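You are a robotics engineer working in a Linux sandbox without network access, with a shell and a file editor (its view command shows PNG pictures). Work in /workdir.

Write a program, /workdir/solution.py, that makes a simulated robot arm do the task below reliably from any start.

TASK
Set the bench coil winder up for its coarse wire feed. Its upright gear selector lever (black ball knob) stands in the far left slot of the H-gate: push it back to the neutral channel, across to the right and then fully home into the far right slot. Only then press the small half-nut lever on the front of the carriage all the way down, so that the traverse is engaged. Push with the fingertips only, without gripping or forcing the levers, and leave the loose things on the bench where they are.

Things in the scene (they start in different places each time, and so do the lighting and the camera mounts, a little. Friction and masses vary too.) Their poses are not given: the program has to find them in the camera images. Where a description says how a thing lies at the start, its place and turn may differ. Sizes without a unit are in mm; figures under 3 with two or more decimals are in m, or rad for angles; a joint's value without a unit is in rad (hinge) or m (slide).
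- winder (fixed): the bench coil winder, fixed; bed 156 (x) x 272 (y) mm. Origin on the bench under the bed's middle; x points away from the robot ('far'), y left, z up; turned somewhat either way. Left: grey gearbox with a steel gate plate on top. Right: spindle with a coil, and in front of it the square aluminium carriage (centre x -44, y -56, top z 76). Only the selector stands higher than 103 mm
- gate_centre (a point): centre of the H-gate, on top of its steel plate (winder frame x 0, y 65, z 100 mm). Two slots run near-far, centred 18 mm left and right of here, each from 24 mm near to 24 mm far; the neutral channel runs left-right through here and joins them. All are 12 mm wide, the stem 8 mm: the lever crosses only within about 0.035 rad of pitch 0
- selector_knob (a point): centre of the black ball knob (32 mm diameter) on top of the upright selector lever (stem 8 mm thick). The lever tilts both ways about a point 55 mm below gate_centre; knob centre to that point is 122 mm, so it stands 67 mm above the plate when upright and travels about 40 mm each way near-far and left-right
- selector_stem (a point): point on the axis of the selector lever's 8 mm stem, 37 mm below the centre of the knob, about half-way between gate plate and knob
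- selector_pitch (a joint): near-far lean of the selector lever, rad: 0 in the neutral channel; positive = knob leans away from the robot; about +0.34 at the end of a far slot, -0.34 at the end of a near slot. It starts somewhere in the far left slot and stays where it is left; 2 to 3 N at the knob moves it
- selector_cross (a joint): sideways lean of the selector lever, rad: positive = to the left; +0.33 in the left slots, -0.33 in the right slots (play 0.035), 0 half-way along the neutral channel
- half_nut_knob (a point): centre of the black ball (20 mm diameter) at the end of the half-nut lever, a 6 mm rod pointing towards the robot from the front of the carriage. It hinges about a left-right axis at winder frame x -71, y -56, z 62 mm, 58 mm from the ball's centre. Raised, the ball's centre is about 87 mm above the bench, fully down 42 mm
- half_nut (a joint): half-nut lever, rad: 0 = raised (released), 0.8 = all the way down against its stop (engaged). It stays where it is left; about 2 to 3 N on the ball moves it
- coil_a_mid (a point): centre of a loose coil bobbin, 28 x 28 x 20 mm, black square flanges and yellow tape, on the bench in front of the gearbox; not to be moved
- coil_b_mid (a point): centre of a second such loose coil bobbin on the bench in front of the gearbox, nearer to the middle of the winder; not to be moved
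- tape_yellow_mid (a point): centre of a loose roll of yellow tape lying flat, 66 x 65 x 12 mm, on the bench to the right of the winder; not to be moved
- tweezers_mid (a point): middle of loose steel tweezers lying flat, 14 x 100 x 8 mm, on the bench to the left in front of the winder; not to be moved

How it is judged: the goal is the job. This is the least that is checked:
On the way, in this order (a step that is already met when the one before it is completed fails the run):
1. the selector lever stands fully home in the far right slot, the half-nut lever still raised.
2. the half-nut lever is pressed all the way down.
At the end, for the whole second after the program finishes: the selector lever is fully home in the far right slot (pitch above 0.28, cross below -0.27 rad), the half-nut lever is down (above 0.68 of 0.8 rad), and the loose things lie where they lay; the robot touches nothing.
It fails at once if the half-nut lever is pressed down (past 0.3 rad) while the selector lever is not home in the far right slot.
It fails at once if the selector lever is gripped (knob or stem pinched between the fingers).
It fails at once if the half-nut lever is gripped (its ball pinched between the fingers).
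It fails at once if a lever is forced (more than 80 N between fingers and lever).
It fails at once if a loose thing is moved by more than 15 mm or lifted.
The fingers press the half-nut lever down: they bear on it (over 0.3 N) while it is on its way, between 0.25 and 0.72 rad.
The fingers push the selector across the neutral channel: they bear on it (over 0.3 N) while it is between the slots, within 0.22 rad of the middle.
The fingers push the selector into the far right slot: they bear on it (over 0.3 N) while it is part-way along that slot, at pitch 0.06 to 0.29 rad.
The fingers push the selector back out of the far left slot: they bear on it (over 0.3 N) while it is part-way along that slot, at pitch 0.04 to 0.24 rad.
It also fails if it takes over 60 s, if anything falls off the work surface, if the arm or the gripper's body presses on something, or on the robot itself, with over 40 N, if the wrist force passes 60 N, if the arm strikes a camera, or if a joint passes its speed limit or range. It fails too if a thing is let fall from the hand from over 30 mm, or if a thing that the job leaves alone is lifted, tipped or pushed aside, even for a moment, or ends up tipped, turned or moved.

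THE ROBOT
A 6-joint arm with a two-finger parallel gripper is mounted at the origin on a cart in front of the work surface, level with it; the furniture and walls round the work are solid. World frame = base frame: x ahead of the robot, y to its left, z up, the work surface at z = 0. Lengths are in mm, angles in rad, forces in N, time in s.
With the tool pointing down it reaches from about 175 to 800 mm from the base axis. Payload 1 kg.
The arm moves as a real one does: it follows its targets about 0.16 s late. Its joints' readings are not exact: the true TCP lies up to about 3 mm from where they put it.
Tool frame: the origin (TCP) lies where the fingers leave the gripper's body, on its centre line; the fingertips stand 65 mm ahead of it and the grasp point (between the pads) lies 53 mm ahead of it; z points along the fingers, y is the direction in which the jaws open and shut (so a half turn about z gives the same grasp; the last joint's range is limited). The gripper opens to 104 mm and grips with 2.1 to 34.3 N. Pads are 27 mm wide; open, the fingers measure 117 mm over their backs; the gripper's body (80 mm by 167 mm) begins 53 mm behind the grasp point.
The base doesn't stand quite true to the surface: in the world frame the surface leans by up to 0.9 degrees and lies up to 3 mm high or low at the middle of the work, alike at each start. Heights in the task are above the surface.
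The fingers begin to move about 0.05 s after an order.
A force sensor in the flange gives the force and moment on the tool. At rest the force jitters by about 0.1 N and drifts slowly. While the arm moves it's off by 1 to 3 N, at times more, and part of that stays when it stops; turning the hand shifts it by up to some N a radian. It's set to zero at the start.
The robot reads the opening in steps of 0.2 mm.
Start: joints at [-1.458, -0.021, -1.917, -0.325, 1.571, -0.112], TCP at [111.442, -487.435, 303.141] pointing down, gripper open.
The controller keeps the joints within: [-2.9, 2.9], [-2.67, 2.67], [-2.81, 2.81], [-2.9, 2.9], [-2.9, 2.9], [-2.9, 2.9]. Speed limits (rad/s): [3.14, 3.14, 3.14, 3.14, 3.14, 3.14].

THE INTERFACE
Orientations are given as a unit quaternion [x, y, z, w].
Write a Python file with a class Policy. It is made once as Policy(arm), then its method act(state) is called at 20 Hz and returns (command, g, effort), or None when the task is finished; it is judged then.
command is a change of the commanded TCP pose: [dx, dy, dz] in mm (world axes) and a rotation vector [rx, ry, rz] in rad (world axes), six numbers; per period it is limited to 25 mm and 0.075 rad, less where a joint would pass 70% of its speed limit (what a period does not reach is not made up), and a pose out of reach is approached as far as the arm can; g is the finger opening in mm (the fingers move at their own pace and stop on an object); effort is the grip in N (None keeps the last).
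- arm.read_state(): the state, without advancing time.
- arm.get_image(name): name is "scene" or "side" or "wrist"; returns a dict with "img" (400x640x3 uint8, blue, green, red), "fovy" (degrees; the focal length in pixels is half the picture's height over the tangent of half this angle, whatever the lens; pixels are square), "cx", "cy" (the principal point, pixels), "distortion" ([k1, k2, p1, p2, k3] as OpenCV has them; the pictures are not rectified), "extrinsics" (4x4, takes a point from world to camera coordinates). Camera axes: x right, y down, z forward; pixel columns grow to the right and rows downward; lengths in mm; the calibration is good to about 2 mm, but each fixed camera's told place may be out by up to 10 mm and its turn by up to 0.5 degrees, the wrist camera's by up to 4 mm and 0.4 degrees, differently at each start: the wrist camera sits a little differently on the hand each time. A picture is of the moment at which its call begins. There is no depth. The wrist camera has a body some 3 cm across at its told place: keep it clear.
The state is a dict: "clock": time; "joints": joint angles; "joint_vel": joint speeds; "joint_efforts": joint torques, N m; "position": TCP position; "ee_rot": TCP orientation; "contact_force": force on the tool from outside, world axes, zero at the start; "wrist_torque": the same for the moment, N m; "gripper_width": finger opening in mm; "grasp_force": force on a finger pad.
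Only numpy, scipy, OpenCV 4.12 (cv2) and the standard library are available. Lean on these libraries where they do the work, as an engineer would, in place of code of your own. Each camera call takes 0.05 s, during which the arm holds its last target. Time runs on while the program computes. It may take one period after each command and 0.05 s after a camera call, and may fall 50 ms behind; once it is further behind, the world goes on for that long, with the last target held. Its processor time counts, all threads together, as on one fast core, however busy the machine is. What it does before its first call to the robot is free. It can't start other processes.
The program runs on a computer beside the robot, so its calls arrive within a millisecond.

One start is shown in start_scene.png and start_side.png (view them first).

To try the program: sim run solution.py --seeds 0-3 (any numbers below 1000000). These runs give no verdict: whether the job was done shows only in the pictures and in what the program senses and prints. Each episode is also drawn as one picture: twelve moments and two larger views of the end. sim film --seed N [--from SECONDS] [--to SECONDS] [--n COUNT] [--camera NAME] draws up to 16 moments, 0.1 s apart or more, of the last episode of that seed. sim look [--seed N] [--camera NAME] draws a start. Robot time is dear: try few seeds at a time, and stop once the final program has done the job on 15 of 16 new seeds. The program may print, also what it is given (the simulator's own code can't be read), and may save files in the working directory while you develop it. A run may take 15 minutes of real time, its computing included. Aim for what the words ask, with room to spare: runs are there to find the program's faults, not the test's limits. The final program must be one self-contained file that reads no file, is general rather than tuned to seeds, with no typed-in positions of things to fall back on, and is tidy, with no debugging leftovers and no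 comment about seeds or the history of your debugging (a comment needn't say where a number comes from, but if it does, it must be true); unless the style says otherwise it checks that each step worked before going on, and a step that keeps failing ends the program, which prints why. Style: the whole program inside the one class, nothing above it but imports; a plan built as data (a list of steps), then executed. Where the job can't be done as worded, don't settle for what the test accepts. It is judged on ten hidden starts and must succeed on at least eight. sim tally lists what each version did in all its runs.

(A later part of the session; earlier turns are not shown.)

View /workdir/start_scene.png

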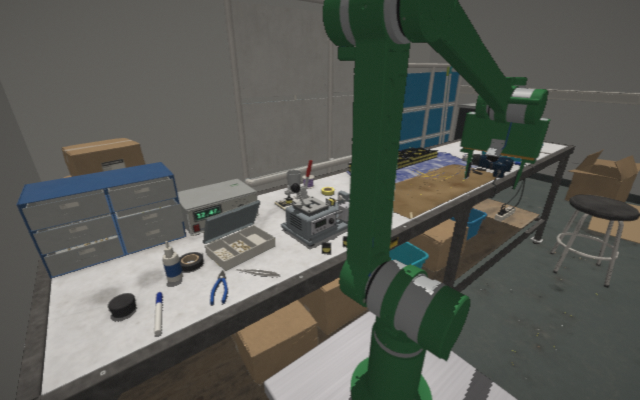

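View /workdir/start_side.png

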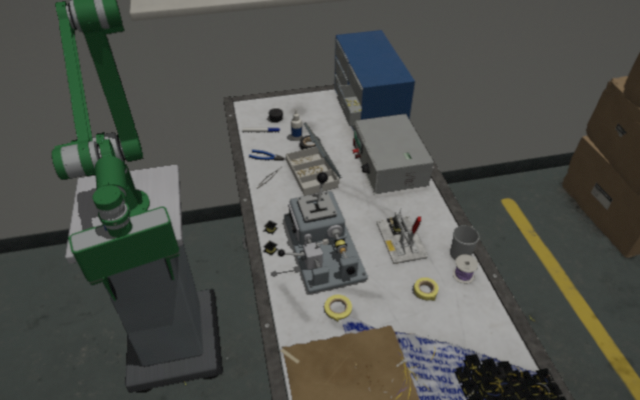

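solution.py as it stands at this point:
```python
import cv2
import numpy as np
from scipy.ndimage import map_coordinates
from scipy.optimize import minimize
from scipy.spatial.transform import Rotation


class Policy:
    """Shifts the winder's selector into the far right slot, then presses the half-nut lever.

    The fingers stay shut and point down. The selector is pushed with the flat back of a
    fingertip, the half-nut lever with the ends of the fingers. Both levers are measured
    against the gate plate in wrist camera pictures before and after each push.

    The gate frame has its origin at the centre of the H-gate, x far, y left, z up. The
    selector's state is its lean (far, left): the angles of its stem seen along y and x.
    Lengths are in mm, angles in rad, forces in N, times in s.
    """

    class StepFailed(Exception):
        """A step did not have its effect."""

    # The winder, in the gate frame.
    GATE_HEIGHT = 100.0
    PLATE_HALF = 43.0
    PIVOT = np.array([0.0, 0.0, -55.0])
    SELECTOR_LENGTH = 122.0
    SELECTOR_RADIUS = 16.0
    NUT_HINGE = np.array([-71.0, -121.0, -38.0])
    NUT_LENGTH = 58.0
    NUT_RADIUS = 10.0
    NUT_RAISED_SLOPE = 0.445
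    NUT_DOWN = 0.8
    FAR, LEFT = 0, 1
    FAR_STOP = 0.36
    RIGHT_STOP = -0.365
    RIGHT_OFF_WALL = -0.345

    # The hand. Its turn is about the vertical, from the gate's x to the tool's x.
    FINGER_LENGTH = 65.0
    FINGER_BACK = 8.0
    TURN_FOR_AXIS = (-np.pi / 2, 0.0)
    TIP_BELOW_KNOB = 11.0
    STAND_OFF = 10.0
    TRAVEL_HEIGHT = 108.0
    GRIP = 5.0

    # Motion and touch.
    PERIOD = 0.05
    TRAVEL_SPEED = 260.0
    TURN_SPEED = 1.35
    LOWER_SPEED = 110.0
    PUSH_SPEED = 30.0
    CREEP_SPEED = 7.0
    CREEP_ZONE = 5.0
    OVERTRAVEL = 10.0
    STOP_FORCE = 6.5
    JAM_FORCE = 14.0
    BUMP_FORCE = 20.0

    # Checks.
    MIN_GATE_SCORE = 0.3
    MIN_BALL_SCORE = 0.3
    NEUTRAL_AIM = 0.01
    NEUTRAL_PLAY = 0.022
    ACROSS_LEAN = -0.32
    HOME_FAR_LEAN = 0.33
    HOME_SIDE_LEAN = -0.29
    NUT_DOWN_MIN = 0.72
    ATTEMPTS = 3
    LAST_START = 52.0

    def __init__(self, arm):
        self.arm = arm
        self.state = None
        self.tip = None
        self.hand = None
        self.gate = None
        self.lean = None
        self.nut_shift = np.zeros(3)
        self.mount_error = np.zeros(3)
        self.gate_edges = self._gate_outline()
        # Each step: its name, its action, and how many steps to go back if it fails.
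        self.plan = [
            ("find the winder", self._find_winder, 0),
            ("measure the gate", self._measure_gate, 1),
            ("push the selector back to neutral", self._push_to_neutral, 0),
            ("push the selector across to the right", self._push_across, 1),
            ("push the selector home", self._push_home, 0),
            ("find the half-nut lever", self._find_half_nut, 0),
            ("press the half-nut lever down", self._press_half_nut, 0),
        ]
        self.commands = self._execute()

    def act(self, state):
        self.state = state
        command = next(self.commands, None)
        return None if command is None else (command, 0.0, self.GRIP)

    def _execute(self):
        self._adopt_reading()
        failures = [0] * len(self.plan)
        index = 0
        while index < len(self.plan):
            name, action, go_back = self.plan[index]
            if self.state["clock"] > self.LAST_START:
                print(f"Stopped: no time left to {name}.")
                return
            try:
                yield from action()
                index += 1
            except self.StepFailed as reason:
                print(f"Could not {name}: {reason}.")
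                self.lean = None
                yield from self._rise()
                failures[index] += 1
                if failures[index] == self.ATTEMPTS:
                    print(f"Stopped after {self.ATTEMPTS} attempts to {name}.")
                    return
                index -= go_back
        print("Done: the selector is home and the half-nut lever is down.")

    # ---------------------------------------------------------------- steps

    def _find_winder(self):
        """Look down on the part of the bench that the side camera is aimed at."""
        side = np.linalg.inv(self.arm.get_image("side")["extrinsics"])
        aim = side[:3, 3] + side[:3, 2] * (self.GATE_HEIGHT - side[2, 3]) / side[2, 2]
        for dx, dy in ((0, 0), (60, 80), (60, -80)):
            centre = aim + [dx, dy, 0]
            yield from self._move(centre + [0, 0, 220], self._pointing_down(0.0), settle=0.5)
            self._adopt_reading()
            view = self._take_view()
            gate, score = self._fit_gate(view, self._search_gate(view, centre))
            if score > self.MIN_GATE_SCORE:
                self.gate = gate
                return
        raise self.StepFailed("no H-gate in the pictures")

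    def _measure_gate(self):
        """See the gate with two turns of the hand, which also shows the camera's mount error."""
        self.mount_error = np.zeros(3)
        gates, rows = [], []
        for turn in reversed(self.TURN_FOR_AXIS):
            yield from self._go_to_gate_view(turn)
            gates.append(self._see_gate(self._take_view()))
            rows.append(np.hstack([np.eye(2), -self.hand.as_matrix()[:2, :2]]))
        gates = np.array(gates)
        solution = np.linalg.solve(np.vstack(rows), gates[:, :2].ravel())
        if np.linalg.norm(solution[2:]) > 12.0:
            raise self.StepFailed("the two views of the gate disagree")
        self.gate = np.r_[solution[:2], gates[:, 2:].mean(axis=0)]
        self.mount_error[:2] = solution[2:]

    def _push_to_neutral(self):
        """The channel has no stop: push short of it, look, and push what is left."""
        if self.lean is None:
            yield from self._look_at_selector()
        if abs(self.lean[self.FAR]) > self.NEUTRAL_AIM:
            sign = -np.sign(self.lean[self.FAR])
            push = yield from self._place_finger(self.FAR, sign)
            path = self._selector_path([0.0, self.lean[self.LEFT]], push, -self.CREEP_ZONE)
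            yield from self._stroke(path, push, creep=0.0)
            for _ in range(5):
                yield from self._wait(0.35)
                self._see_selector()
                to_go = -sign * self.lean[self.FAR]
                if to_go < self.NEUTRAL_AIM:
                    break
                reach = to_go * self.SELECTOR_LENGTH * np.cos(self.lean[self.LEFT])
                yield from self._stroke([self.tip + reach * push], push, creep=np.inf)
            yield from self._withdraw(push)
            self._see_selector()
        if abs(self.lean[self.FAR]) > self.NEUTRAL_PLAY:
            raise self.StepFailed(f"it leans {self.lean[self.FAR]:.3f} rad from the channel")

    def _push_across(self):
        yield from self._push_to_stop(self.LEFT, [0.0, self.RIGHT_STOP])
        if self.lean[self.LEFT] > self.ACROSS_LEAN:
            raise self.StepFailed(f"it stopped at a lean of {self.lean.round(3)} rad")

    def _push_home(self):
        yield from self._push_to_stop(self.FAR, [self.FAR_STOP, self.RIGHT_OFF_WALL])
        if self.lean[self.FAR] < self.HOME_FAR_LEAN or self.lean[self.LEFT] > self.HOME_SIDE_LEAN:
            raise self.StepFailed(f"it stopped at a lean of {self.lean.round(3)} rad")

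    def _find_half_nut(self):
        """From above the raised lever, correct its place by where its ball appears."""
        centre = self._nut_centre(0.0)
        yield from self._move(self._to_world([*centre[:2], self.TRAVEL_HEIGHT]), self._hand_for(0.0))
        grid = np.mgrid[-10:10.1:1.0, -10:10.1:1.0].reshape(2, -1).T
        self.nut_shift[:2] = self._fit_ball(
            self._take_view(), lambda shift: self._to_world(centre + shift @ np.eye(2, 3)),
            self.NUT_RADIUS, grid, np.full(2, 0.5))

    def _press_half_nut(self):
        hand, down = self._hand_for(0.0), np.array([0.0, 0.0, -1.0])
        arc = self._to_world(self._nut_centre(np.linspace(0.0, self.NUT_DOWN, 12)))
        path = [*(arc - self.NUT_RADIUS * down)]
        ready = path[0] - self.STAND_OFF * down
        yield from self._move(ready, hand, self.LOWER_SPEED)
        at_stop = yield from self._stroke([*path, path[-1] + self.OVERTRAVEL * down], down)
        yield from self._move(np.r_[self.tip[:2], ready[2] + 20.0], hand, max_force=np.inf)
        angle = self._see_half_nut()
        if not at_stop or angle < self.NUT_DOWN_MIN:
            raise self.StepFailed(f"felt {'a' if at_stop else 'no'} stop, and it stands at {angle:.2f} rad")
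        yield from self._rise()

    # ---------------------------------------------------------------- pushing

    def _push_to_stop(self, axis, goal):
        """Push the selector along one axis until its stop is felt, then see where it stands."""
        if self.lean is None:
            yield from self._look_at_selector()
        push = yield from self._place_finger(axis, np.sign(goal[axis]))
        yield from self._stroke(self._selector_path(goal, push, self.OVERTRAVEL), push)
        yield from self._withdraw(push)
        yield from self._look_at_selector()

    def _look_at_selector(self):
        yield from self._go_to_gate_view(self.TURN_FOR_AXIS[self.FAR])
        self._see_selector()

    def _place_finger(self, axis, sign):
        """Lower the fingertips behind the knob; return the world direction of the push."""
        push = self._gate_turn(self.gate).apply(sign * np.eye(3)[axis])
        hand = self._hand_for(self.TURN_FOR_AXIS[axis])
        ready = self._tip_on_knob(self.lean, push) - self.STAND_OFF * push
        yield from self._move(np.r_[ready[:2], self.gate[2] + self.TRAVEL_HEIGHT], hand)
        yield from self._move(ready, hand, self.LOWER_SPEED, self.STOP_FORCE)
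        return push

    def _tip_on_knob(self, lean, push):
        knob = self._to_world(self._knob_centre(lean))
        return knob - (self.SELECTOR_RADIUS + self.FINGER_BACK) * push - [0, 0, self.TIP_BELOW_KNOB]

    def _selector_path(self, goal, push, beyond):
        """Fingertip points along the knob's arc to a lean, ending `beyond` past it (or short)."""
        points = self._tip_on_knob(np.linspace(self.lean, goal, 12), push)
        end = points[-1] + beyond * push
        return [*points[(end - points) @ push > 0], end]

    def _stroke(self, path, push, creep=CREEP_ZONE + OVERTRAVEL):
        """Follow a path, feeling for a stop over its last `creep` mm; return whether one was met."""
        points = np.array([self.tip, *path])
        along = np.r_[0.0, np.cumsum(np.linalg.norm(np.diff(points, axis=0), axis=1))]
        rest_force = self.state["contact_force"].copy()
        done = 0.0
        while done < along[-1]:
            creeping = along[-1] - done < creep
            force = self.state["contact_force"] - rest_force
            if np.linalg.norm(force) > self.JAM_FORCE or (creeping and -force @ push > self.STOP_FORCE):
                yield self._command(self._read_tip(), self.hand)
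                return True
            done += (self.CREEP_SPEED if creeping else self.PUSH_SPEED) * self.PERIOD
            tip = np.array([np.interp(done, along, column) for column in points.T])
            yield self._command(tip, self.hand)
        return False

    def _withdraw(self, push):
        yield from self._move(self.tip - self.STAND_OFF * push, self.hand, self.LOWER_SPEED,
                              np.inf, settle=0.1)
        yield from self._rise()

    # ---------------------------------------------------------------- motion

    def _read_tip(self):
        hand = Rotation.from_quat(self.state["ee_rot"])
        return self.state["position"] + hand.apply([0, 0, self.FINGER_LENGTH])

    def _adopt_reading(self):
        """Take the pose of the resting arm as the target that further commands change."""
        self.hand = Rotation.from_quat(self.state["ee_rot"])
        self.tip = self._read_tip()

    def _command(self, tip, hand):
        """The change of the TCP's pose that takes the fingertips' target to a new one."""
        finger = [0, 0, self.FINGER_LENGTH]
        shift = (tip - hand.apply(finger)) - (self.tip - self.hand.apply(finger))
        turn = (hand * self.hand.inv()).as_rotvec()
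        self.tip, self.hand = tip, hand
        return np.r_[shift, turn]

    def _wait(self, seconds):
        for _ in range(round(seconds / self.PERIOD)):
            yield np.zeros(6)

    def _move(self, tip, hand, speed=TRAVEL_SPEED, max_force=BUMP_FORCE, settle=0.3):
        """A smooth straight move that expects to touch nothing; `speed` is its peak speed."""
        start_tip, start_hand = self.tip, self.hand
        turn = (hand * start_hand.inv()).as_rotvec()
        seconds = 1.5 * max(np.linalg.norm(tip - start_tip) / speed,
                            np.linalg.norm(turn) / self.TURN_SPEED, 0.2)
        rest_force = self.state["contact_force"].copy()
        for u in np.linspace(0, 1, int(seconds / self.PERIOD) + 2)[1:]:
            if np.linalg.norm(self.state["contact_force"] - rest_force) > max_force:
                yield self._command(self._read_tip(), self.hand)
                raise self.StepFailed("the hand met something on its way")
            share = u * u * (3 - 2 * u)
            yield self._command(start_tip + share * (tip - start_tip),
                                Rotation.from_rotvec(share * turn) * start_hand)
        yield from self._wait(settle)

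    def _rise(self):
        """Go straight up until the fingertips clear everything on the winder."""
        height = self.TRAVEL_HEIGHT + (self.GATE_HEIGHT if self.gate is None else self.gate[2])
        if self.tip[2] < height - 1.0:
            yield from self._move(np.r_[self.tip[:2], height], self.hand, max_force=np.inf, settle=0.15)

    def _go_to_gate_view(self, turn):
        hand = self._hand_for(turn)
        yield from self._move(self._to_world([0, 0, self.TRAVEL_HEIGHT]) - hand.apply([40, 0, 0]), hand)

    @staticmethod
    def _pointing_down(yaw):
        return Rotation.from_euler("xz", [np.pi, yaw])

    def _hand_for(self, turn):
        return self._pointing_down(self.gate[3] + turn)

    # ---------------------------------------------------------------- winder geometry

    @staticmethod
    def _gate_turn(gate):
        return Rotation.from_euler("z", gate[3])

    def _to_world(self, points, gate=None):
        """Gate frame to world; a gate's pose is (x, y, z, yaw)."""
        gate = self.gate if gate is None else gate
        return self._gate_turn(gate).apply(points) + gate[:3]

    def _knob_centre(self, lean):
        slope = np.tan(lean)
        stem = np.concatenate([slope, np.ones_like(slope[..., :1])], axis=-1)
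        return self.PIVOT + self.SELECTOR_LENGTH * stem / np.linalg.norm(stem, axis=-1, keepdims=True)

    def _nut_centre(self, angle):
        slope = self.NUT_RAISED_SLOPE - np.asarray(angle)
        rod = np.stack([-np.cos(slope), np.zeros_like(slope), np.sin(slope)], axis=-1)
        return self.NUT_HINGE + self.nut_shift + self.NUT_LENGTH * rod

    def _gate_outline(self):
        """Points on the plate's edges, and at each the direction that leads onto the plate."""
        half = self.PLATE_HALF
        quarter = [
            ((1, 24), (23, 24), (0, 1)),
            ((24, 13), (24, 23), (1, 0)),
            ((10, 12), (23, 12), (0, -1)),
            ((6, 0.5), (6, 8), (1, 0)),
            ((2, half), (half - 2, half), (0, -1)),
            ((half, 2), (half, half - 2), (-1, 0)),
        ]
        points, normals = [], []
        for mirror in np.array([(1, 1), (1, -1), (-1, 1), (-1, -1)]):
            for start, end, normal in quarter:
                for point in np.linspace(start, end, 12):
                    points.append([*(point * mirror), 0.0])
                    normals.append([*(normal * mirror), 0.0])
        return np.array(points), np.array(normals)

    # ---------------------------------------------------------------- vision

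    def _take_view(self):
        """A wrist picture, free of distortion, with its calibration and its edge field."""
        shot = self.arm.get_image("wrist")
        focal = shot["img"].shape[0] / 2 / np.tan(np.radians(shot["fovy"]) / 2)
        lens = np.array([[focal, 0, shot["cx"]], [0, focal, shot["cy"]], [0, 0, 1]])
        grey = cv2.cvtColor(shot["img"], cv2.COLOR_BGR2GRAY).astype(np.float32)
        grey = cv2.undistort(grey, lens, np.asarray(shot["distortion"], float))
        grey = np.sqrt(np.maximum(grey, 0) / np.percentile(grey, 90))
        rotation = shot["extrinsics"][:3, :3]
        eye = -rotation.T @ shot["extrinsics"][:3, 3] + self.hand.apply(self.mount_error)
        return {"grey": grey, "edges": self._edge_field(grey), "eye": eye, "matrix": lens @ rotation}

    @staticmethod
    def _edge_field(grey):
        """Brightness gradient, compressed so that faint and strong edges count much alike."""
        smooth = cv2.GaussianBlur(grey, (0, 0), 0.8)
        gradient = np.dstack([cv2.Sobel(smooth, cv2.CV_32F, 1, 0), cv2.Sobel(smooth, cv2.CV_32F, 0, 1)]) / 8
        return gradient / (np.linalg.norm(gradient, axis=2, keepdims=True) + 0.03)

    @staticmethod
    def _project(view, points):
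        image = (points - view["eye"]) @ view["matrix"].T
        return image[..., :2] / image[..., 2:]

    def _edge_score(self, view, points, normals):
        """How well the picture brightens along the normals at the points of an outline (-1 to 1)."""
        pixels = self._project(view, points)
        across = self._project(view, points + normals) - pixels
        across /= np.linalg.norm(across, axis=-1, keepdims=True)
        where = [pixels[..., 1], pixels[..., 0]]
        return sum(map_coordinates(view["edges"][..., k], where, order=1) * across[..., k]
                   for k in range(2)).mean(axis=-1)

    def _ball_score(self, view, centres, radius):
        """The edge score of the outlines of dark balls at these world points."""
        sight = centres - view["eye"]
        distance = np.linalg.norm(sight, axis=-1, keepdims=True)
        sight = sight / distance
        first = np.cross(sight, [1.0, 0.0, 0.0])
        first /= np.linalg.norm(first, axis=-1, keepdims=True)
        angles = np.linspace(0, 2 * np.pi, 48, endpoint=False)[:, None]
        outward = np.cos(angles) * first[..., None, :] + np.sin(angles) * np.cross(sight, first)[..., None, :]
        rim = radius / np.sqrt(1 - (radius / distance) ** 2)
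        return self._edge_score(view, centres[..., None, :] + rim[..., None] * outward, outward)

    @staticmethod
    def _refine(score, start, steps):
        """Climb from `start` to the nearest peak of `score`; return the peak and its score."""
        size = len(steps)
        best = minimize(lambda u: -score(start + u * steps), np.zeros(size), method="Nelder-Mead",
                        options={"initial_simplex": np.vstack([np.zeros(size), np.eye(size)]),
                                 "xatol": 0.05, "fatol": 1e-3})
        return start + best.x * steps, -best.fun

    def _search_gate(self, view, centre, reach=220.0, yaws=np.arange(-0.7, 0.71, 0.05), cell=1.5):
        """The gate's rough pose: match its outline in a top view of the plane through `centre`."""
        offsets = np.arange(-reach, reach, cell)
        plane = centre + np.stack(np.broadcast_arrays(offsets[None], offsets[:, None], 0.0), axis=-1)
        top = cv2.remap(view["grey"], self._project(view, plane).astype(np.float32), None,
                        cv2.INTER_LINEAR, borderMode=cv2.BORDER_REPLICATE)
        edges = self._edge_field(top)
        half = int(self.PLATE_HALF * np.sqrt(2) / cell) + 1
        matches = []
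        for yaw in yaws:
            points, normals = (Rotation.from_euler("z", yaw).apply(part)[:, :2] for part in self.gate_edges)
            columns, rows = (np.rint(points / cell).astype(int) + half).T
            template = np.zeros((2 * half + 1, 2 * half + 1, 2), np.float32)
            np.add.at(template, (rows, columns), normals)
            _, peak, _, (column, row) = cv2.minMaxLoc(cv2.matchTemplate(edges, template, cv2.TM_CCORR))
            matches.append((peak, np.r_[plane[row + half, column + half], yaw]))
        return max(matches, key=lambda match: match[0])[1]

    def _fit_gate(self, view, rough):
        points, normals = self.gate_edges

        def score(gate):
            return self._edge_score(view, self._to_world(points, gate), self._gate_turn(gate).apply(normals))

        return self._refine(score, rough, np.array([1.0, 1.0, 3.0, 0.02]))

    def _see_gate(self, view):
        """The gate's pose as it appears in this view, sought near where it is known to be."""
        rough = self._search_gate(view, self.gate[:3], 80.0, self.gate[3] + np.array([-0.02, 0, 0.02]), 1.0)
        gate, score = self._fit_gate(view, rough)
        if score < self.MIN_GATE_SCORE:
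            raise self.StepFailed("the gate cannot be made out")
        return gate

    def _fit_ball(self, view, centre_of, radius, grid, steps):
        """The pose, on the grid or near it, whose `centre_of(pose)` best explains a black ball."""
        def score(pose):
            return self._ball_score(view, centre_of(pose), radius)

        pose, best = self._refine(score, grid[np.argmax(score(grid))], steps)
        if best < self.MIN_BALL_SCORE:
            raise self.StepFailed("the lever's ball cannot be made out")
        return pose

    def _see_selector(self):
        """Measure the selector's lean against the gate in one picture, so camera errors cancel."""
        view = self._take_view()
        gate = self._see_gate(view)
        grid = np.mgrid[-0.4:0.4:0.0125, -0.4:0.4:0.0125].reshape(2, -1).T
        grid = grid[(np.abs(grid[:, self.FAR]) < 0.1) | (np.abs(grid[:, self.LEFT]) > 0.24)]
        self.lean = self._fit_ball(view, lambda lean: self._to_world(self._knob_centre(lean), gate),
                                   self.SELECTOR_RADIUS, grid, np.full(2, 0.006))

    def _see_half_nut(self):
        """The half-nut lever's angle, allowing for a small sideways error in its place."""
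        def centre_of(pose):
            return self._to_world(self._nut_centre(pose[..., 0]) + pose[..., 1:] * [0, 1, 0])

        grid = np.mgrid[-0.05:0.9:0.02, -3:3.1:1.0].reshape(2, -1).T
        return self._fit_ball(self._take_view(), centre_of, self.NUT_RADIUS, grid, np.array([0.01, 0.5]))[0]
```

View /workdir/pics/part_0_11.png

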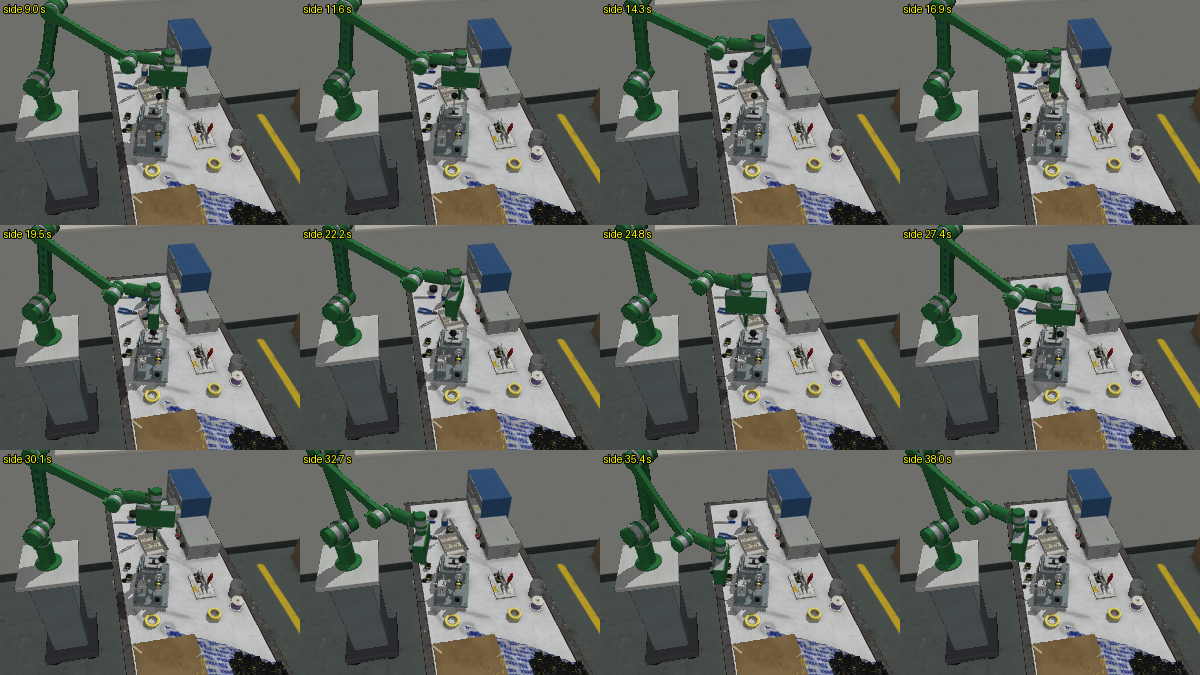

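```bash
cd /workdir; python3 - <<'E'
s=open('solution.py').read()
def rep(a,b):
    global s
    assert s.count(a)==1,a
    s=s.replace(a,b)
rep("MIN_GATE_SCORE = 0.3\n","MIN_GATE_SCORE = 0.33\n")
rep("MIN_BALL_SCORE = 0.3\n","MIN_BALL_SCORE = 0.5\n")
rep('''        print("Done: the selector is home and the half-nut lever is down.")''','''        print(f"Done: selector home at a lean of {self.lean_at_home.round(3)} rad, "
              f"half-nut lever down at {self.nut_angle:.2f} rad.")''')
rep('''        self.lean = None
        self.nut_shift''','''        self.lean = None
        self.lean_at_home = None
        self.nut_angle = None
        self.nut_shift''')
rep('''
    def _find_half_nut''','''        self.lean_at_home = self.lean

    def _find_half_nut''')
rep('''        angle = self._see_half_nut()
        if not at_stop or angle < self.NUT_DOWN_MIN:
            raise self.StepFailed(f"felt {'a' if at_stop else 'no'} stop, and it stands at {angle:.2f} rad")
''','''        self._see_half_nut()
        if not at_stop or self.nut_angle < self.NUT_DOWN_MIN:
            felt = "a stop" if at_stop else "no stop"
            raise self.StepFailed(f"felt {felt}, and it stands at {self.nut_angle:.2f} rad")
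''')
rep('''"""The half-nut lever's angle, allowing''','''"""Measure the half-nut lever's angle, allowing''')
rep('''        return self._fit_ball(self._take_view(), centre_of, self.NUT_RADIUS, grid, np.array([0.01, 0.5]))[0]
''','''        self.nut_angle, _ = self._fit_ball(self._take_view(), centre_of, self.NUT_RADIUS, grid,
                                           np.array([0.01, 0.5]))
''')
rep("    # Checks.\n","    # What counts as seen and as done, and when to give up.\n")
open('solution.py','w').write(s)
E
cat solution.py dev/tail.py > dev/fault.py; cat >> dev/fault.py <<'E'
    skipped=False
    def _push_to_neutral(s):
        if not s.skipped:
            s.skipped=True
            yield from s._look_at_selector()
            return
        yield from super()._push_to_neutral()
E
sim run dev/fault.py --seeds 5
```

```text
seed 5: ran (47.31 s, 0.11 s of it while the program computed)
  peaks (forces smoothed over 0.04 s; joint_speed as a share of its limit): {'wrist_N': 15.17, 'joint_speed': 0.52}
  printed:
    id 62493558
      3.40 fit [ 569.255 -226.667   98.591   -0.175] 0.61
      4.61 fit [ 568.624 -226.919  102.37    -0.177] 0.49
      6.71 fit [ 565.563 -227.526   99.745   -0.18 ] 0.65
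      7.41 fit [ 566.857 -225.754   99.91    -0.183] 0.65
      7.41 fit [0.203 0.329] 0.81
      10.66-11.86 stroke True tip [19.122 57.096 49.39 ]
      14.86 fit [ 566.846 -225.78   100.737   -0.182] 0.63
      14.86 fit [0.178 0.3  ] 0.81
    Could not push the selector across to the right: it stopped at a lean of [0.178 0.3  ] rad.
      15.56 fit [ 566.705 -225.739  100.243   -0.178] 0.64
      15.56 fit [0.183 0.302] 0.81
      17.41-18.31 stroke False tip [33.599 36.694 51.235]
      18.66 fit [ 566.412 -225.722  100.441   -0.177] 0.66
      18.66 fit [0.058 0.306] 0.77
      18.66-19.71 stroke False tip [23.046 36.466 50.434]
      20.06 fit [ 566.57  -225.685  100.171   -0.178] 0.66
      20.06 fit [-0.008  0.307] 0.77
      21.06 fit [ 566.336 -225.713  100.159   -0.177] 0.66
      21.06 fit [-0.004  0.304] 0.85
      24.26-28.61 stroke True tip [  0.392 -21.135  47.689]
      31.61 fit [ 566.77  -225.807  101.01    -0.18 ] 0.63
      31.61 fit [-0.002 -0.373] 0.84
      33.66-36.16 stroke True tip [ 17.45  -39.031  42.223]
      37.96 fit [ 566.806 -225.799  100.815   -0.18 ] 0.64
      37.96 fit [ 0.365 -0.372] 0.84
      40.06 fit [-0.602 -0.157] 0.85
      41.81-44.41 stroke True tip [-126.146 -121.32   -48.674]
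      45.16 fit [0.827 0.535] 0.8
    Done: selector home at a lean of [ 0.365 -0.372] rad, half-nut lever down at 0.83 rad.
    gate [ 566.79  -225.692  101.057   -0.178] mount [-2.02  -0.888  0.   ] nut [-0.602 -0.157  0.   ]
seed 5 drawn, picture: /workdir/pics/film_11_5.png
1 run
```

```bash
cd /workdir; sim run solution.py --seeds 100-107
```

```bash
cd /workdir; sed -n 1,260p solution.py
```

```text
seed 100: ran (40.23 s, 0.12 s of it while the program computed)
  peaks (forces smoothed over 0.04 s; joint_speed as a share of its limit): {'wrist_N': 12.0, 'joint_speed': 0.52}
  printed:
    Done: selector home at a lean of [ 0.36  -0.373] rad, half-nut lever down at 0.81 rad.
seed 101: ran (39.07 s, 0.12 s of it while the program computed)
  peaks (forces smoothed over 0.04 s; joint_speed as a share of its limit): {'wrist_N': 11.41, 'joint_speed': 0.52}
  printed:
    Done: selector home at a lean of [ 0.363 -0.373] rad, half-nut lever down at 0.82 rad.
seed 102: ran (38.53 s, 0.12 s of it while the program computed)
  peaks (forces smoothed over 0.04 s; joint_speed as a share of its limit): {'wrist_N': 10.69, 'joint_speed': 0.53}
  printed:
    Done: selector home at a lean of [ 0.368 -0.377] rad, half-nut lever down at 0.81 rad.
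seed 103: ran (38.78 s, 0.12 s of it while the program computed)
  peaks (forces smoothed over 0.04 s; joint_speed as a share of its limit): {'wrist_N': 10.83, 'joint_speed': 0.52}
  printed:
    Done: selector home at a lean of [ 0.366 -0.374] rad, half-nut lever down at 0.82 rad.
seed 104: ran (39.34 s, 0.09 s of it while the program computed)
  peaks (forces smoothed over 0.04 s; joint_speed as a share of its limit): {'wrist_N': 9.97, 'joint_speed': 0.52}
  printed:
    Done: selector home at a lean of [ 0.366 -0.374] rad, half-nut lever down at 0.82 rad.
seed 105: ran (39.53 s, 0.12 s of it while the program computed)
  peaks (forces smoothed over 0.04 s; joint_speed as a share of its limit): {'wrist_N': 10.76, 'joint_speed': 0.52}
  printed:
    Done: selector home at a lean of [ 0.363 -0.376] rad, half-nut lever down at 0.82 rad.
seed 106: ran (39.53 s, 0.12 s of it while the program computed)
  peaks (forces smoothed over 0.04 s; joint_speed as a share of its limit): {'wrist_N': 11.95, 'joint_speed': 0.52}
  printed:
    Done: selector home at a lean of [ 0.363 -0.373] rad, half-nut lever down at 0.82 rad.
seed 107: ran (39.58 s, 0.12 s of it while the program computed)
  peaks (forces smoothed over 0.04 s; joint_speed as a share of its limit): {'wrist_N': 10.35, 'joint_speed': 0.53}
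  printed:
    Done: selector home at a lean of [ 0.358 -0.372] rad, half-nut lever down at 0.82 rad.
seed 100 drawn, picture: /workdir/pics/film_19_100.png
seed 101 drawn, picture: /workdir/pics/film_19_101.png
seed 102 drawn, picture: /workdir/pics/film_19_102.png
seed 103 drawn, picture: /workdir/pics/film_19_103.png
seed 104 drawn, picture: /workdir/pics/film_19_104.png
seed 105 drawn, picture: /workdir/pics/film_19_105.png
seed 106 drawn, picture: /workdir/pics/film_19_106.png
seed 107 drawn, picture: /workdir/pics/film_19_107.png
8 run
```

```text
import cv2
import numpy as np
from scipy.ndimage import map_coordinates
from scipy.optimize import minimize
from scipy.spatial.transform import Rotation


class Policy:
    """Shifts the winder's selector into the far right slot, then presses the half-nut lever.

    The fingers stay shut and point down. The selector is pushed with the flat back of a
    fingertip, the half-nut lever with the ends of the fingers. Both levers are measured
    against the gate plate in wrist camera pictures before and after each push.

    The gate frame has its origin at the centre of the H-gate, x far, y left, z up. The
    selector's state is its lean (far, left): the angles of its stem seen along y and x.
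    Lengths are in mm, angles in rad, forces in N, times in s.
    """

    class StepFailed(Exception):
        """A step did not have its effect."""

    # The winder, in the gate frame.
    GATE_HEIGHT = 100.0
    PLATE_HALF = 43.0
    PIVOT = np.array([0.0, 0.0, -55.0])
    SELECTOR_LENGTH = 122.0
    SELECTOR_RADIUS = 16.0
    NUT_HINGE = np.array([-71.0, -121.0, -38.0])
    NUT_LENGTH = 58.0
    NUT_RADIUS = 10.0
    NUT_RAISED_SLOPE = 0.445
    NUT_DOWN = 0.8
    FAR, LEFT = 0, 1
    FAR_STOP = 0.36
    RIGHT_STOP = -0.365
    RIGHT_OFF_WALL = -0.345

    # The hand. Its turn is about the vertical, from the gate's x to the tool's x.
    FINGER_LENGTH = 65.0
    FINGER_BACK = 8.0
    TURN_FOR_AXIS = (-np.pi / 2, 0.0)
    TIP_BELOW_KNOB = 11.0
    STAND_OFF = 10.0
    TRAVEL_HEIGHT = 108.0
    GRIP = 5.0

    # Motion and touch.
    PERIOD = 0.05
    TRAVEL_SPEED = 260.0
    TURN_SPEED = 1.35
    LOWER_SPEED = 110.0
    PUSH_SPEED = 30.0
    CREEP_SPEED = 7.0
    CREEP_ZONE = 5.0
    OVERTRAVEL = 10.0
    STOP_FORCE = 6.5
    JAM_FORCE = 14.0
    BUMP_FORCE = 20.0

    # What counts as seen and as done, and when to give up.
    MIN_GATE_SCORE = 0.33
    MIN_BALL_SCORE = 0.5
    NEUTRAL_AIM = 0.01
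    NEUTRAL_PLAY = 0.022
    ACROSS_LEAN = -0.32
    HOME_FAR_LEAN = 0.33
    HOME_SIDE_LEAN = -0.29
    NUT_DOWN_MIN = 0.72
    ATTEMPTS = 3
    LAST_START = 52.0

    def __init__(self, arm):
        self.arm = arm
        self.state = None
        self.tip = None
        self.hand = None
        self.gate = None
        self.lean = None
        self.lean_at_home = None
        self.nut_angle = None
        self.nut_shift = np.zeros(3)
        self.mount_error = np.zeros(3)
        self.gate_edges = self._gate_outline()
        # Each step: its name, its action, and how many steps to go back if it fails.
        self.plan = [
            ("find the winder", self._find_winder, 0),
            ("measure the gate", self._measure_gate, 1),
            ("push the selector back to neutral", self._push_to_neutral, 0),
            ("push the selector across to the right", self._push_across, 1),
            ("push the selector home", self._push_home, 0),
            ("find the half-nut lever", self._find_half_nut, 0),
            ("press the half-nut lever down", self._press_half_nut, 0),
        ]
        self.commands = self._execute()

    def act(self, state):
        self.state = state
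        command = next(self.commands, None)
        return None if command is None else (command, 0.0, self.GRIP)

    def _execute(self):
        self._adopt_reading()
        failures = [0] * len(self.plan)
        index = 0
        while index < len(self.plan):
            name, action, go_back = self.plan[index]
            if self.state["clock"] > self.LAST_START:
                print(f"Stopped: no time left to {name}.")
                return
            try:
                yield from action()
                index += 1
            except self.StepFailed as reason:
                print(f"Could not {name}: {reason}.")
                self.lean = None
                yield from self._rise()
                failures[index] += 1
                if failures[index] == self.ATTEMPTS:
                    print(f"Stopped after {self.ATTEMPTS} attempts to {name}.")
                    return
                index -= go_back
        print(f"Done: selector home at a lean of {self.lean_at_home.round(3)} rad, "
              f"half-nut lever down at {self.nut_angle:.2f} rad.")

    # ---------------------------------------------------------------- steps

    def _find_winder(self):
        """Look down on the part of the bench that the side camera is aimed at."""
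        side = np.linalg.inv(self.arm.get_image("side")["extrinsics"])
        aim = side[:3, 3] + side[:3, 2] * (self.GATE_HEIGHT - side[2, 3]) / side[2, 2]
        for dx, dy in ((0, 0), (60, 80), (60, -80)):
            centre = aim + [dx, dy, 0]
            yield from self._move(centre + [0, 0, 220], self._pointing_down(0.0), settle=0.5)
            self._adopt_reading()
            view = self._take_view()
            gate, score = self._fit_gate(view, self._search_gate(view, centre))
            if score > self.MIN_GATE_SCORE:
                self.gate = gate
                return
        raise self.StepFailed("no H-gate in the pictures")

    def _measure_gate(self):
        """See the gate with two turns of the hand, which also shows the camera's mount error."""
        self.mount_error = np.zeros(3)
        gates, rows = [], []
        for turn in reversed(self.TURN_FOR_AXIS):
            yield from self._go_to_gate_view(turn)
            gates.append(self._see_gate(self._take_view()))
            rows.append(np.hstack([np.eye(2), -self.hand.as_matrix()[:2, :2]]))
        gates = np.array(gates)
        solution = np.linalg.solve(np.vstack(rows), gates[:, :2].ravel())
        if np.linalg.norm(solution[2:]) > 12.0:
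            raise self.StepFailed("the two views of the gate disagree")
        self.gate = np.r_[solution[:2], gates[:, 2:].mean(axis=0)]
        self.mount_error[:2] = solution[2:]

    def _push_to_neutral(self):
        """The channel has no stop: push short of it, look, and push what is left."""
        if self.lean is None:
            yield from self._look_at_selector()
        if abs(self.lean[self.FAR]) > self.NEUTRAL_AIM:
            sign = -np.sign(self.lean[self.FAR])
            push = yield from self._place_finger(self.FAR, sign)
            path = self._selector_path([0.0, self.lean[self.LEFT]], push, -self.CREEP_ZONE)
            yield from self._stroke(path, push, creep=0.0)
            for _ in range(5):
                yield from self._wait(0.35)
                self._see_selector()
                to_go = -sign * self.lean[self.FAR]
                if to_go < self.NEUTRAL_AIM:
                    break
                reach = to_go * self.SELECTOR_LENGTH * np.cos(self.lean[self.LEFT])
                yield from self._stroke([self.tip + reach * push], push, creep=np.inf)
            yield from self._withdraw(push)
            self._see_selector()
        if abs(self.lean[self.FAR]) > self.NEUTRAL_PLAY:
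            raise self.StepFailed(f"it leans {self.lean[self.FAR]:.3f} rad from the channel")

    def _push_across(self):
        yield from self._push_to_stop(self.LEFT, [0.0, self.RIGHT_STOP])
        if self.lean[self.LEFT] > self.ACROSS_LEAN:
            raise self.StepFailed(f"it stopped at a lean of {self.lean.round(3)} rad")

    def _push_home(self):
        yield from self._push_to_stop(self.FAR, [self.FAR_STOP, self.RIGHT_OFF_WALL])
        if self.lean[self.FAR] < self.HOME_FAR_LEAN or self.lean[self.LEFT] > self.HOME_SIDE_LEAN:
            raise self.StepFailed(f"it stopped at a lean of {self.lean.round(3)} rad")
        self.lean_at_home = self.lean

    def _find_half_nut(self):
        """From above the raised lever, correct its place by where its ball appears."""
        centre = self._nut_centre(0.0)
        yield from self._move(self._to_world([*centre[:2], self.TRAVEL_HEIGHT]), self._hand_for(0.0))
        grid = np.mgrid[-10:10.1:1.0, -10:10.1:1.0].reshape(2, -1).T
        self.nut_shift[:2] = self._fit_ball(
            self._take_view(), lambda shift: self._to_world(centre + shift @ np.eye(2, 3)),
            self.NUT_RADIUS, grid, np.full(2, 0.5))

    def _press_half_nut(self):
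        hand, down = self._hand_for(0.0), np.array([0.0, 0.0, -1.0])
        arc = self._to_world(self._nut_centre(np.linspace(0.0, self.NUT_DOWN, 12)))
        path = [*(arc - self.NUT_RADIUS * down)]
        ready = path[0] - self.STAND_OFF * down
        yield from self._move(ready, hand, self.LOWER_SPEED)
        at_stop = yield from self._stroke([*path, path[-1] + self.OVERTRAVEL * down], down)
        yield from self._move(np.r_[self.tip[:2], ready[2] + 20.0], hand, max_force=np.inf)
        self._see_half_nut()
        if not at_stop or self.nut_angle < self.NUT_DOWN_MIN:
            felt = "a stop" if at_stop else "no stop"
            raise self.StepFailed(f"felt {felt}, and it stands at {self.nut_angle:.2f} rad")
        yield from self._rise()

    # ---------------------------------------------------------------- pushing

    def _push_to_stop(self, axis, goal):
        """Push the selector along one axis until its stop is felt, then see where it stands."""
        if self.lean is None:
            yield from self._look_at_selector()
        push = yield from self._place_finger(axis, np.sign(goal[axis]))
        yield from self._stroke(self._selector_path(goal, push, self.OVERTRAVEL), push)
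        yield from self._withdraw(push)
        yield from self._look_at_selector()

    def _look_at_selector(self):
        yield from self._go_to_gate_view(self.TURN_FOR_AXIS[self.FAR])
        self._see_selector()

    def _place_finger(self, axis, sign):
        """Lower the fingertips behind the knob; return the world direction of the push."""
        push = self._gate_turn(self.gate).apply(sign * np.eye(3)[axis])
        hand = self._hand_for(self.TURN_FOR_AXIS[axis])
        ready = self._tip_on_knob(self.lean, push) - self.STAND_OFF * push
        yield from self._move(np.r_[ready[:2], self.gate[2] + self.TRAVEL_HEIGHT], hand)
        yield from self._move(ready, hand, self.LOWER_SPEED, self.STOP_FORCE)
        return push

    def _tip_on_knob(self, lean, push):
        knob = self._to_world(self._knob_centre(lean))
        return knob - (self.SELECTOR_RADIUS + self.FINGER_BACK) * push - [0, 0, self.TIP_BELOW_KNOB]

    def _selector_path(self, goal, push, beyond):
        """Fingertip points along the knob's arc to a lean, ending `beyond` past it (or short)."""
        points = self._tip_on_knob(np.linspace(self.lean, goal, 12), push)
        end = points[-1] + beyond * push
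        return [*points[(end - points) @ push > 0], end]

    def _stroke(self, path, push, creep=CREEP_ZONE + OVERTRAVEL):
        """Follow a path, feeling for a stop over its last `creep` mm; return whether one was met."""
        points = np.array([self.tip, *path])
        along = np.r_[0.0, np.cumsum(np.linalg.norm(np.diff(points, axis=0), axis=1))]
        rest_force = self.state["contact_force"].copy()
        done = 0.0
        while done < along[-1]:
            creeping = along[-1] - done < creep
            force = self.state["contact_force"] - rest_force
            if np.linalg.norm(force) > self.JAM_FORCE or (creeping and -force @ push > self.STOP_FORCE):
                yield self._command(self._read_tip(), self.hand)
                return True
            done += (self.CREEP_SPEED if creeping else self.PUSH_SPEED) * self.PERIOD
```

```bash
cd /workdir; sim run solution.py --seeds 108-115; sim tally
python3 - <<'E'
import glob,cv2,numpy as np
fs=[sorted(glob.glob('pics/film_*_%d.png'%s))[-1] for s in range(100,116)]
t=[]
for f in fs:
    im=cv2.imread(f); t.append(np.hstack([cv2.resize(im[675:975,20:440],(280,200),interpolation=cv2.INTER_AREA),im[825:1025,820:1020]]))
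cv2.imwrite('dev/v.png',np.vstack([np.hstack(t[i:i+4]) for i in range(0,16,4)]))
E
```

View /workdir/dev/v.png

```text
seed 108: ran (39.13 s, 0.08 s of it while the program computed)
  peaks (forces smoothed over 0.04 s; joint_speed as a share of its limit): {'wrist_N': 10.61, 'joint_speed': 0.53}
  printed:
    Done: selector home at a lean of [ 0.366 -0.374] rad, half-nut lever down at 0.82 rad.
seed 109: ran (39.15 s, 0.1 s of it while the program computed)
  peaks (forces smoothed over 0.04 s; joint_speed as a share of its limit): {'wrist_N': 11.55, 'joint_speed': 0.53}
  printed:
    Done: selector home at a lean of [ 0.368 -0.374] rad, half-nut lever down at 0.82 rad.
seed 110: ran (40.27 s, 0.12 s of it while the program computed)
  peaks (forces smoothed over 0.04 s; joint_speed as a share of its limit): {'wrist_N': 11.96, 'joint_speed': 0.52}
  printed:
    Done: selector home at a lean of [ 0.368 -0.377] rad, half-nut lever down at 0.82 rad.
seed 111: ran (39.88 s, 0.12 s of it while the program computed)
  peaks (forces smoothed over 0.04 s; joint_speed as a share of its limit): {'wrist_N': 10.98, 'joint_speed': 0.53}
  printed:
    Done: selector home at a lean of [ 0.367 -0.379] rad, half-nut lever down at 0.80 rad.
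seed 112: ran (39.13 s, 0.12 s of it while the program computed)
  peaks (forces smoothed over 0.04 s; joint_speed as a share of its limit): {'wrist_N': 10.5, 'joint_speed': 0.53}
  printed:
    Done: selector home at a lean of [ 0.365 -0.374] rad, half-nut lever down at 0.81 rad.
seed 113: ran (39.39 s, 0.14 s of it while the program computed)
  peaks (forces smoothed over 0.04 s; joint_speed as a share of its limit): {'wrist_N': 10.27, 'joint_speed': 0.52}
  printed:
    Done: selector home at a lean of [ 0.372 -0.377] rad, half-nut lever down at 0.82 rad.
seed 114: ran (38.87 s, 0.12 s of it while the program computed)
  peaks (forces smoothed over 0.04 s; joint_speed as a share of its limit): {'wrist_N': 11.26, 'joint_speed': 0.52}
  printed:
    Done: selector home at a lean of [ 0.368 -0.378] rad, half-nut lever down at 0.82 rad.
seed 115: ran (38.33 s, 0.12 s of it while the program computed)
  peaks (forces smoothed over 0.04 s; joint_speed as a share of its limit): {'wrist_N': 12.34, 'joint_speed': 0.52}
  printed:
    Done: selector home at a lean of [ 0.364 -0.373] rad, half-nut lever down at 0.82 rad.
seed 108 drawn, picture: /workdir/pics/film_27_108.png
seed 109 drawn, picture: /workdir/pics/film_27_109.png
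seed 110 drawn, picture: /workdir/pics/film_27_110.png
seed 111 drawn, picture: /workdir/pics/film_27_111.png
seed 112 drawn, picture: /workdir/pics/film_27_112.png
seed 113 drawn, picture: /workdir/pics/film_27_113.png
seed 114 drawn, picture: /workdir/pics/film_27_114.png
seed 115 drawn, picture: /workdir/pics/film_27_115.png
8 run
version 1, dev/p0.py: 1 runs, on seeds 0; peak wrist force 0 N, highest fall 0 mm, largest shift of a thing to be left alone 0 mm
version 2, dev/p1.py: 2 runs, on seeds 0-1; peak wrist force 2 N, highest fall 0 mm, largest shift of a thing to be left alone 0 mm
version 3, dev/p2.py: 2 runs, on seeds 2-3; peak wrist force 2 N, highest fall 0 mm, largest shift of a thing to be left alone 0 mm
version 4, dev/dbg.py: 1 runs, on seeds 0; peak wrist force 8 N, highest fall 0 mm, largest shift of a thing to be left alone 0 mm
version 5, dev/dbg.py: 4 runs, on seeds 4,7,10-11; peak wrist force 13 N, highest fall 0 mm, largest shift of a thing to be left alone 0 mm
version 6, dev/fault.py: 1 runs, on seeds 5; peak wrist force 15 N, highest fall 0 mm, largest shift of a thing to be left alone 0 mm
version 7, solution.py as it stands: 16 runs, on seeds 100-115; peak wrist force 12 N, highest fall 0 mm, largest shift of a thing to be left alone 0 mm
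```

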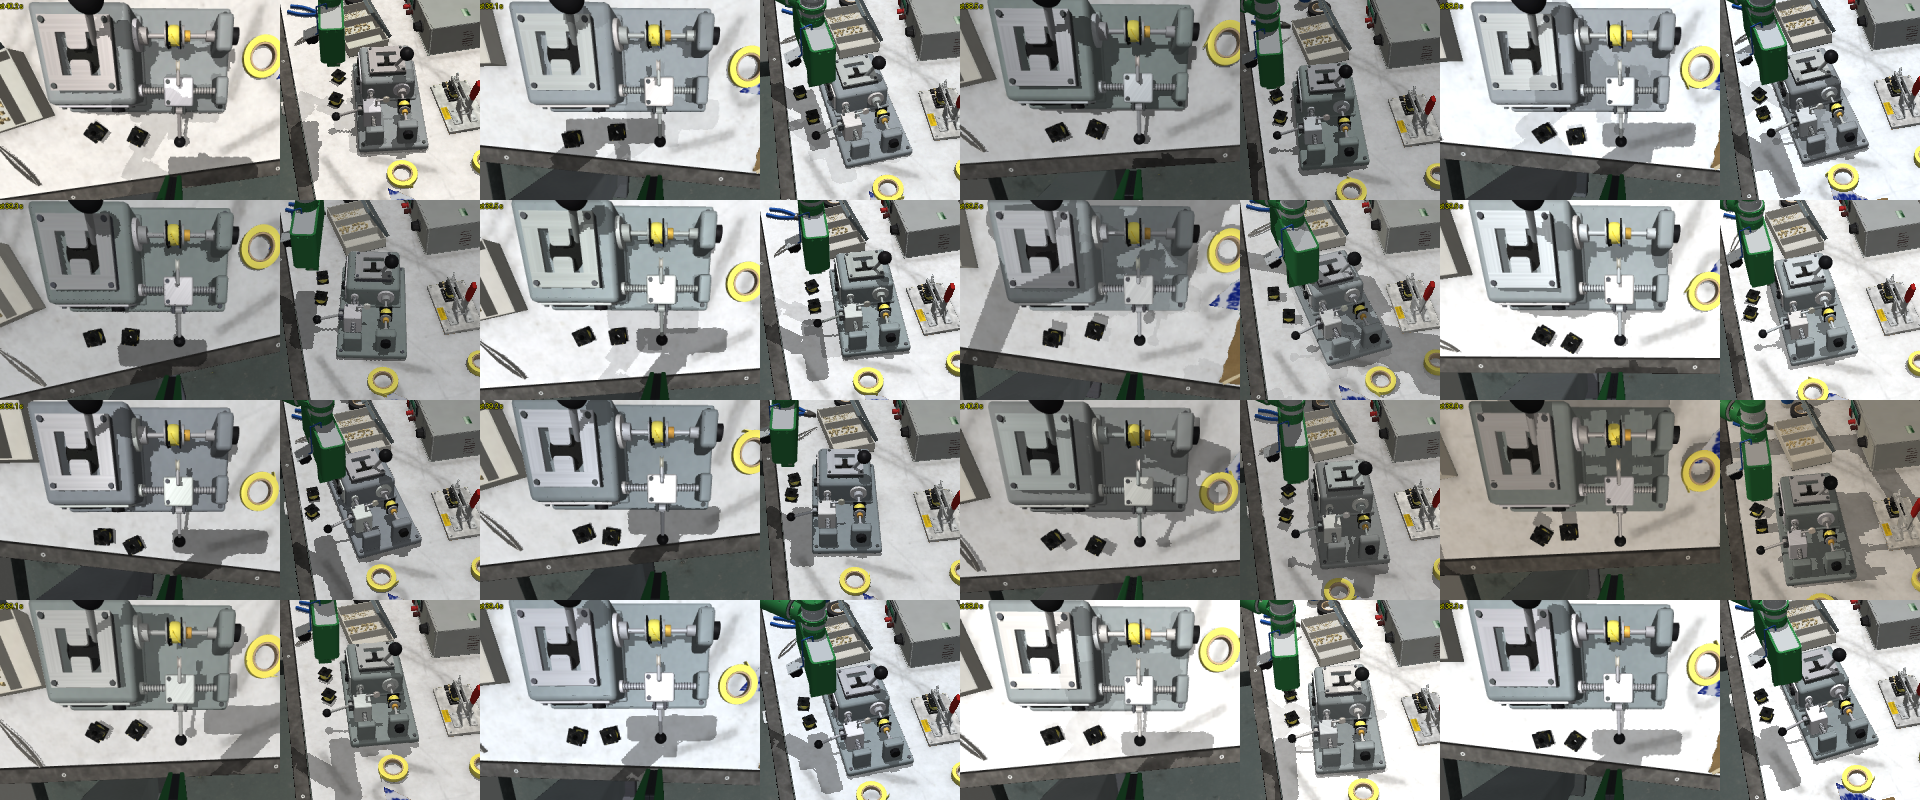

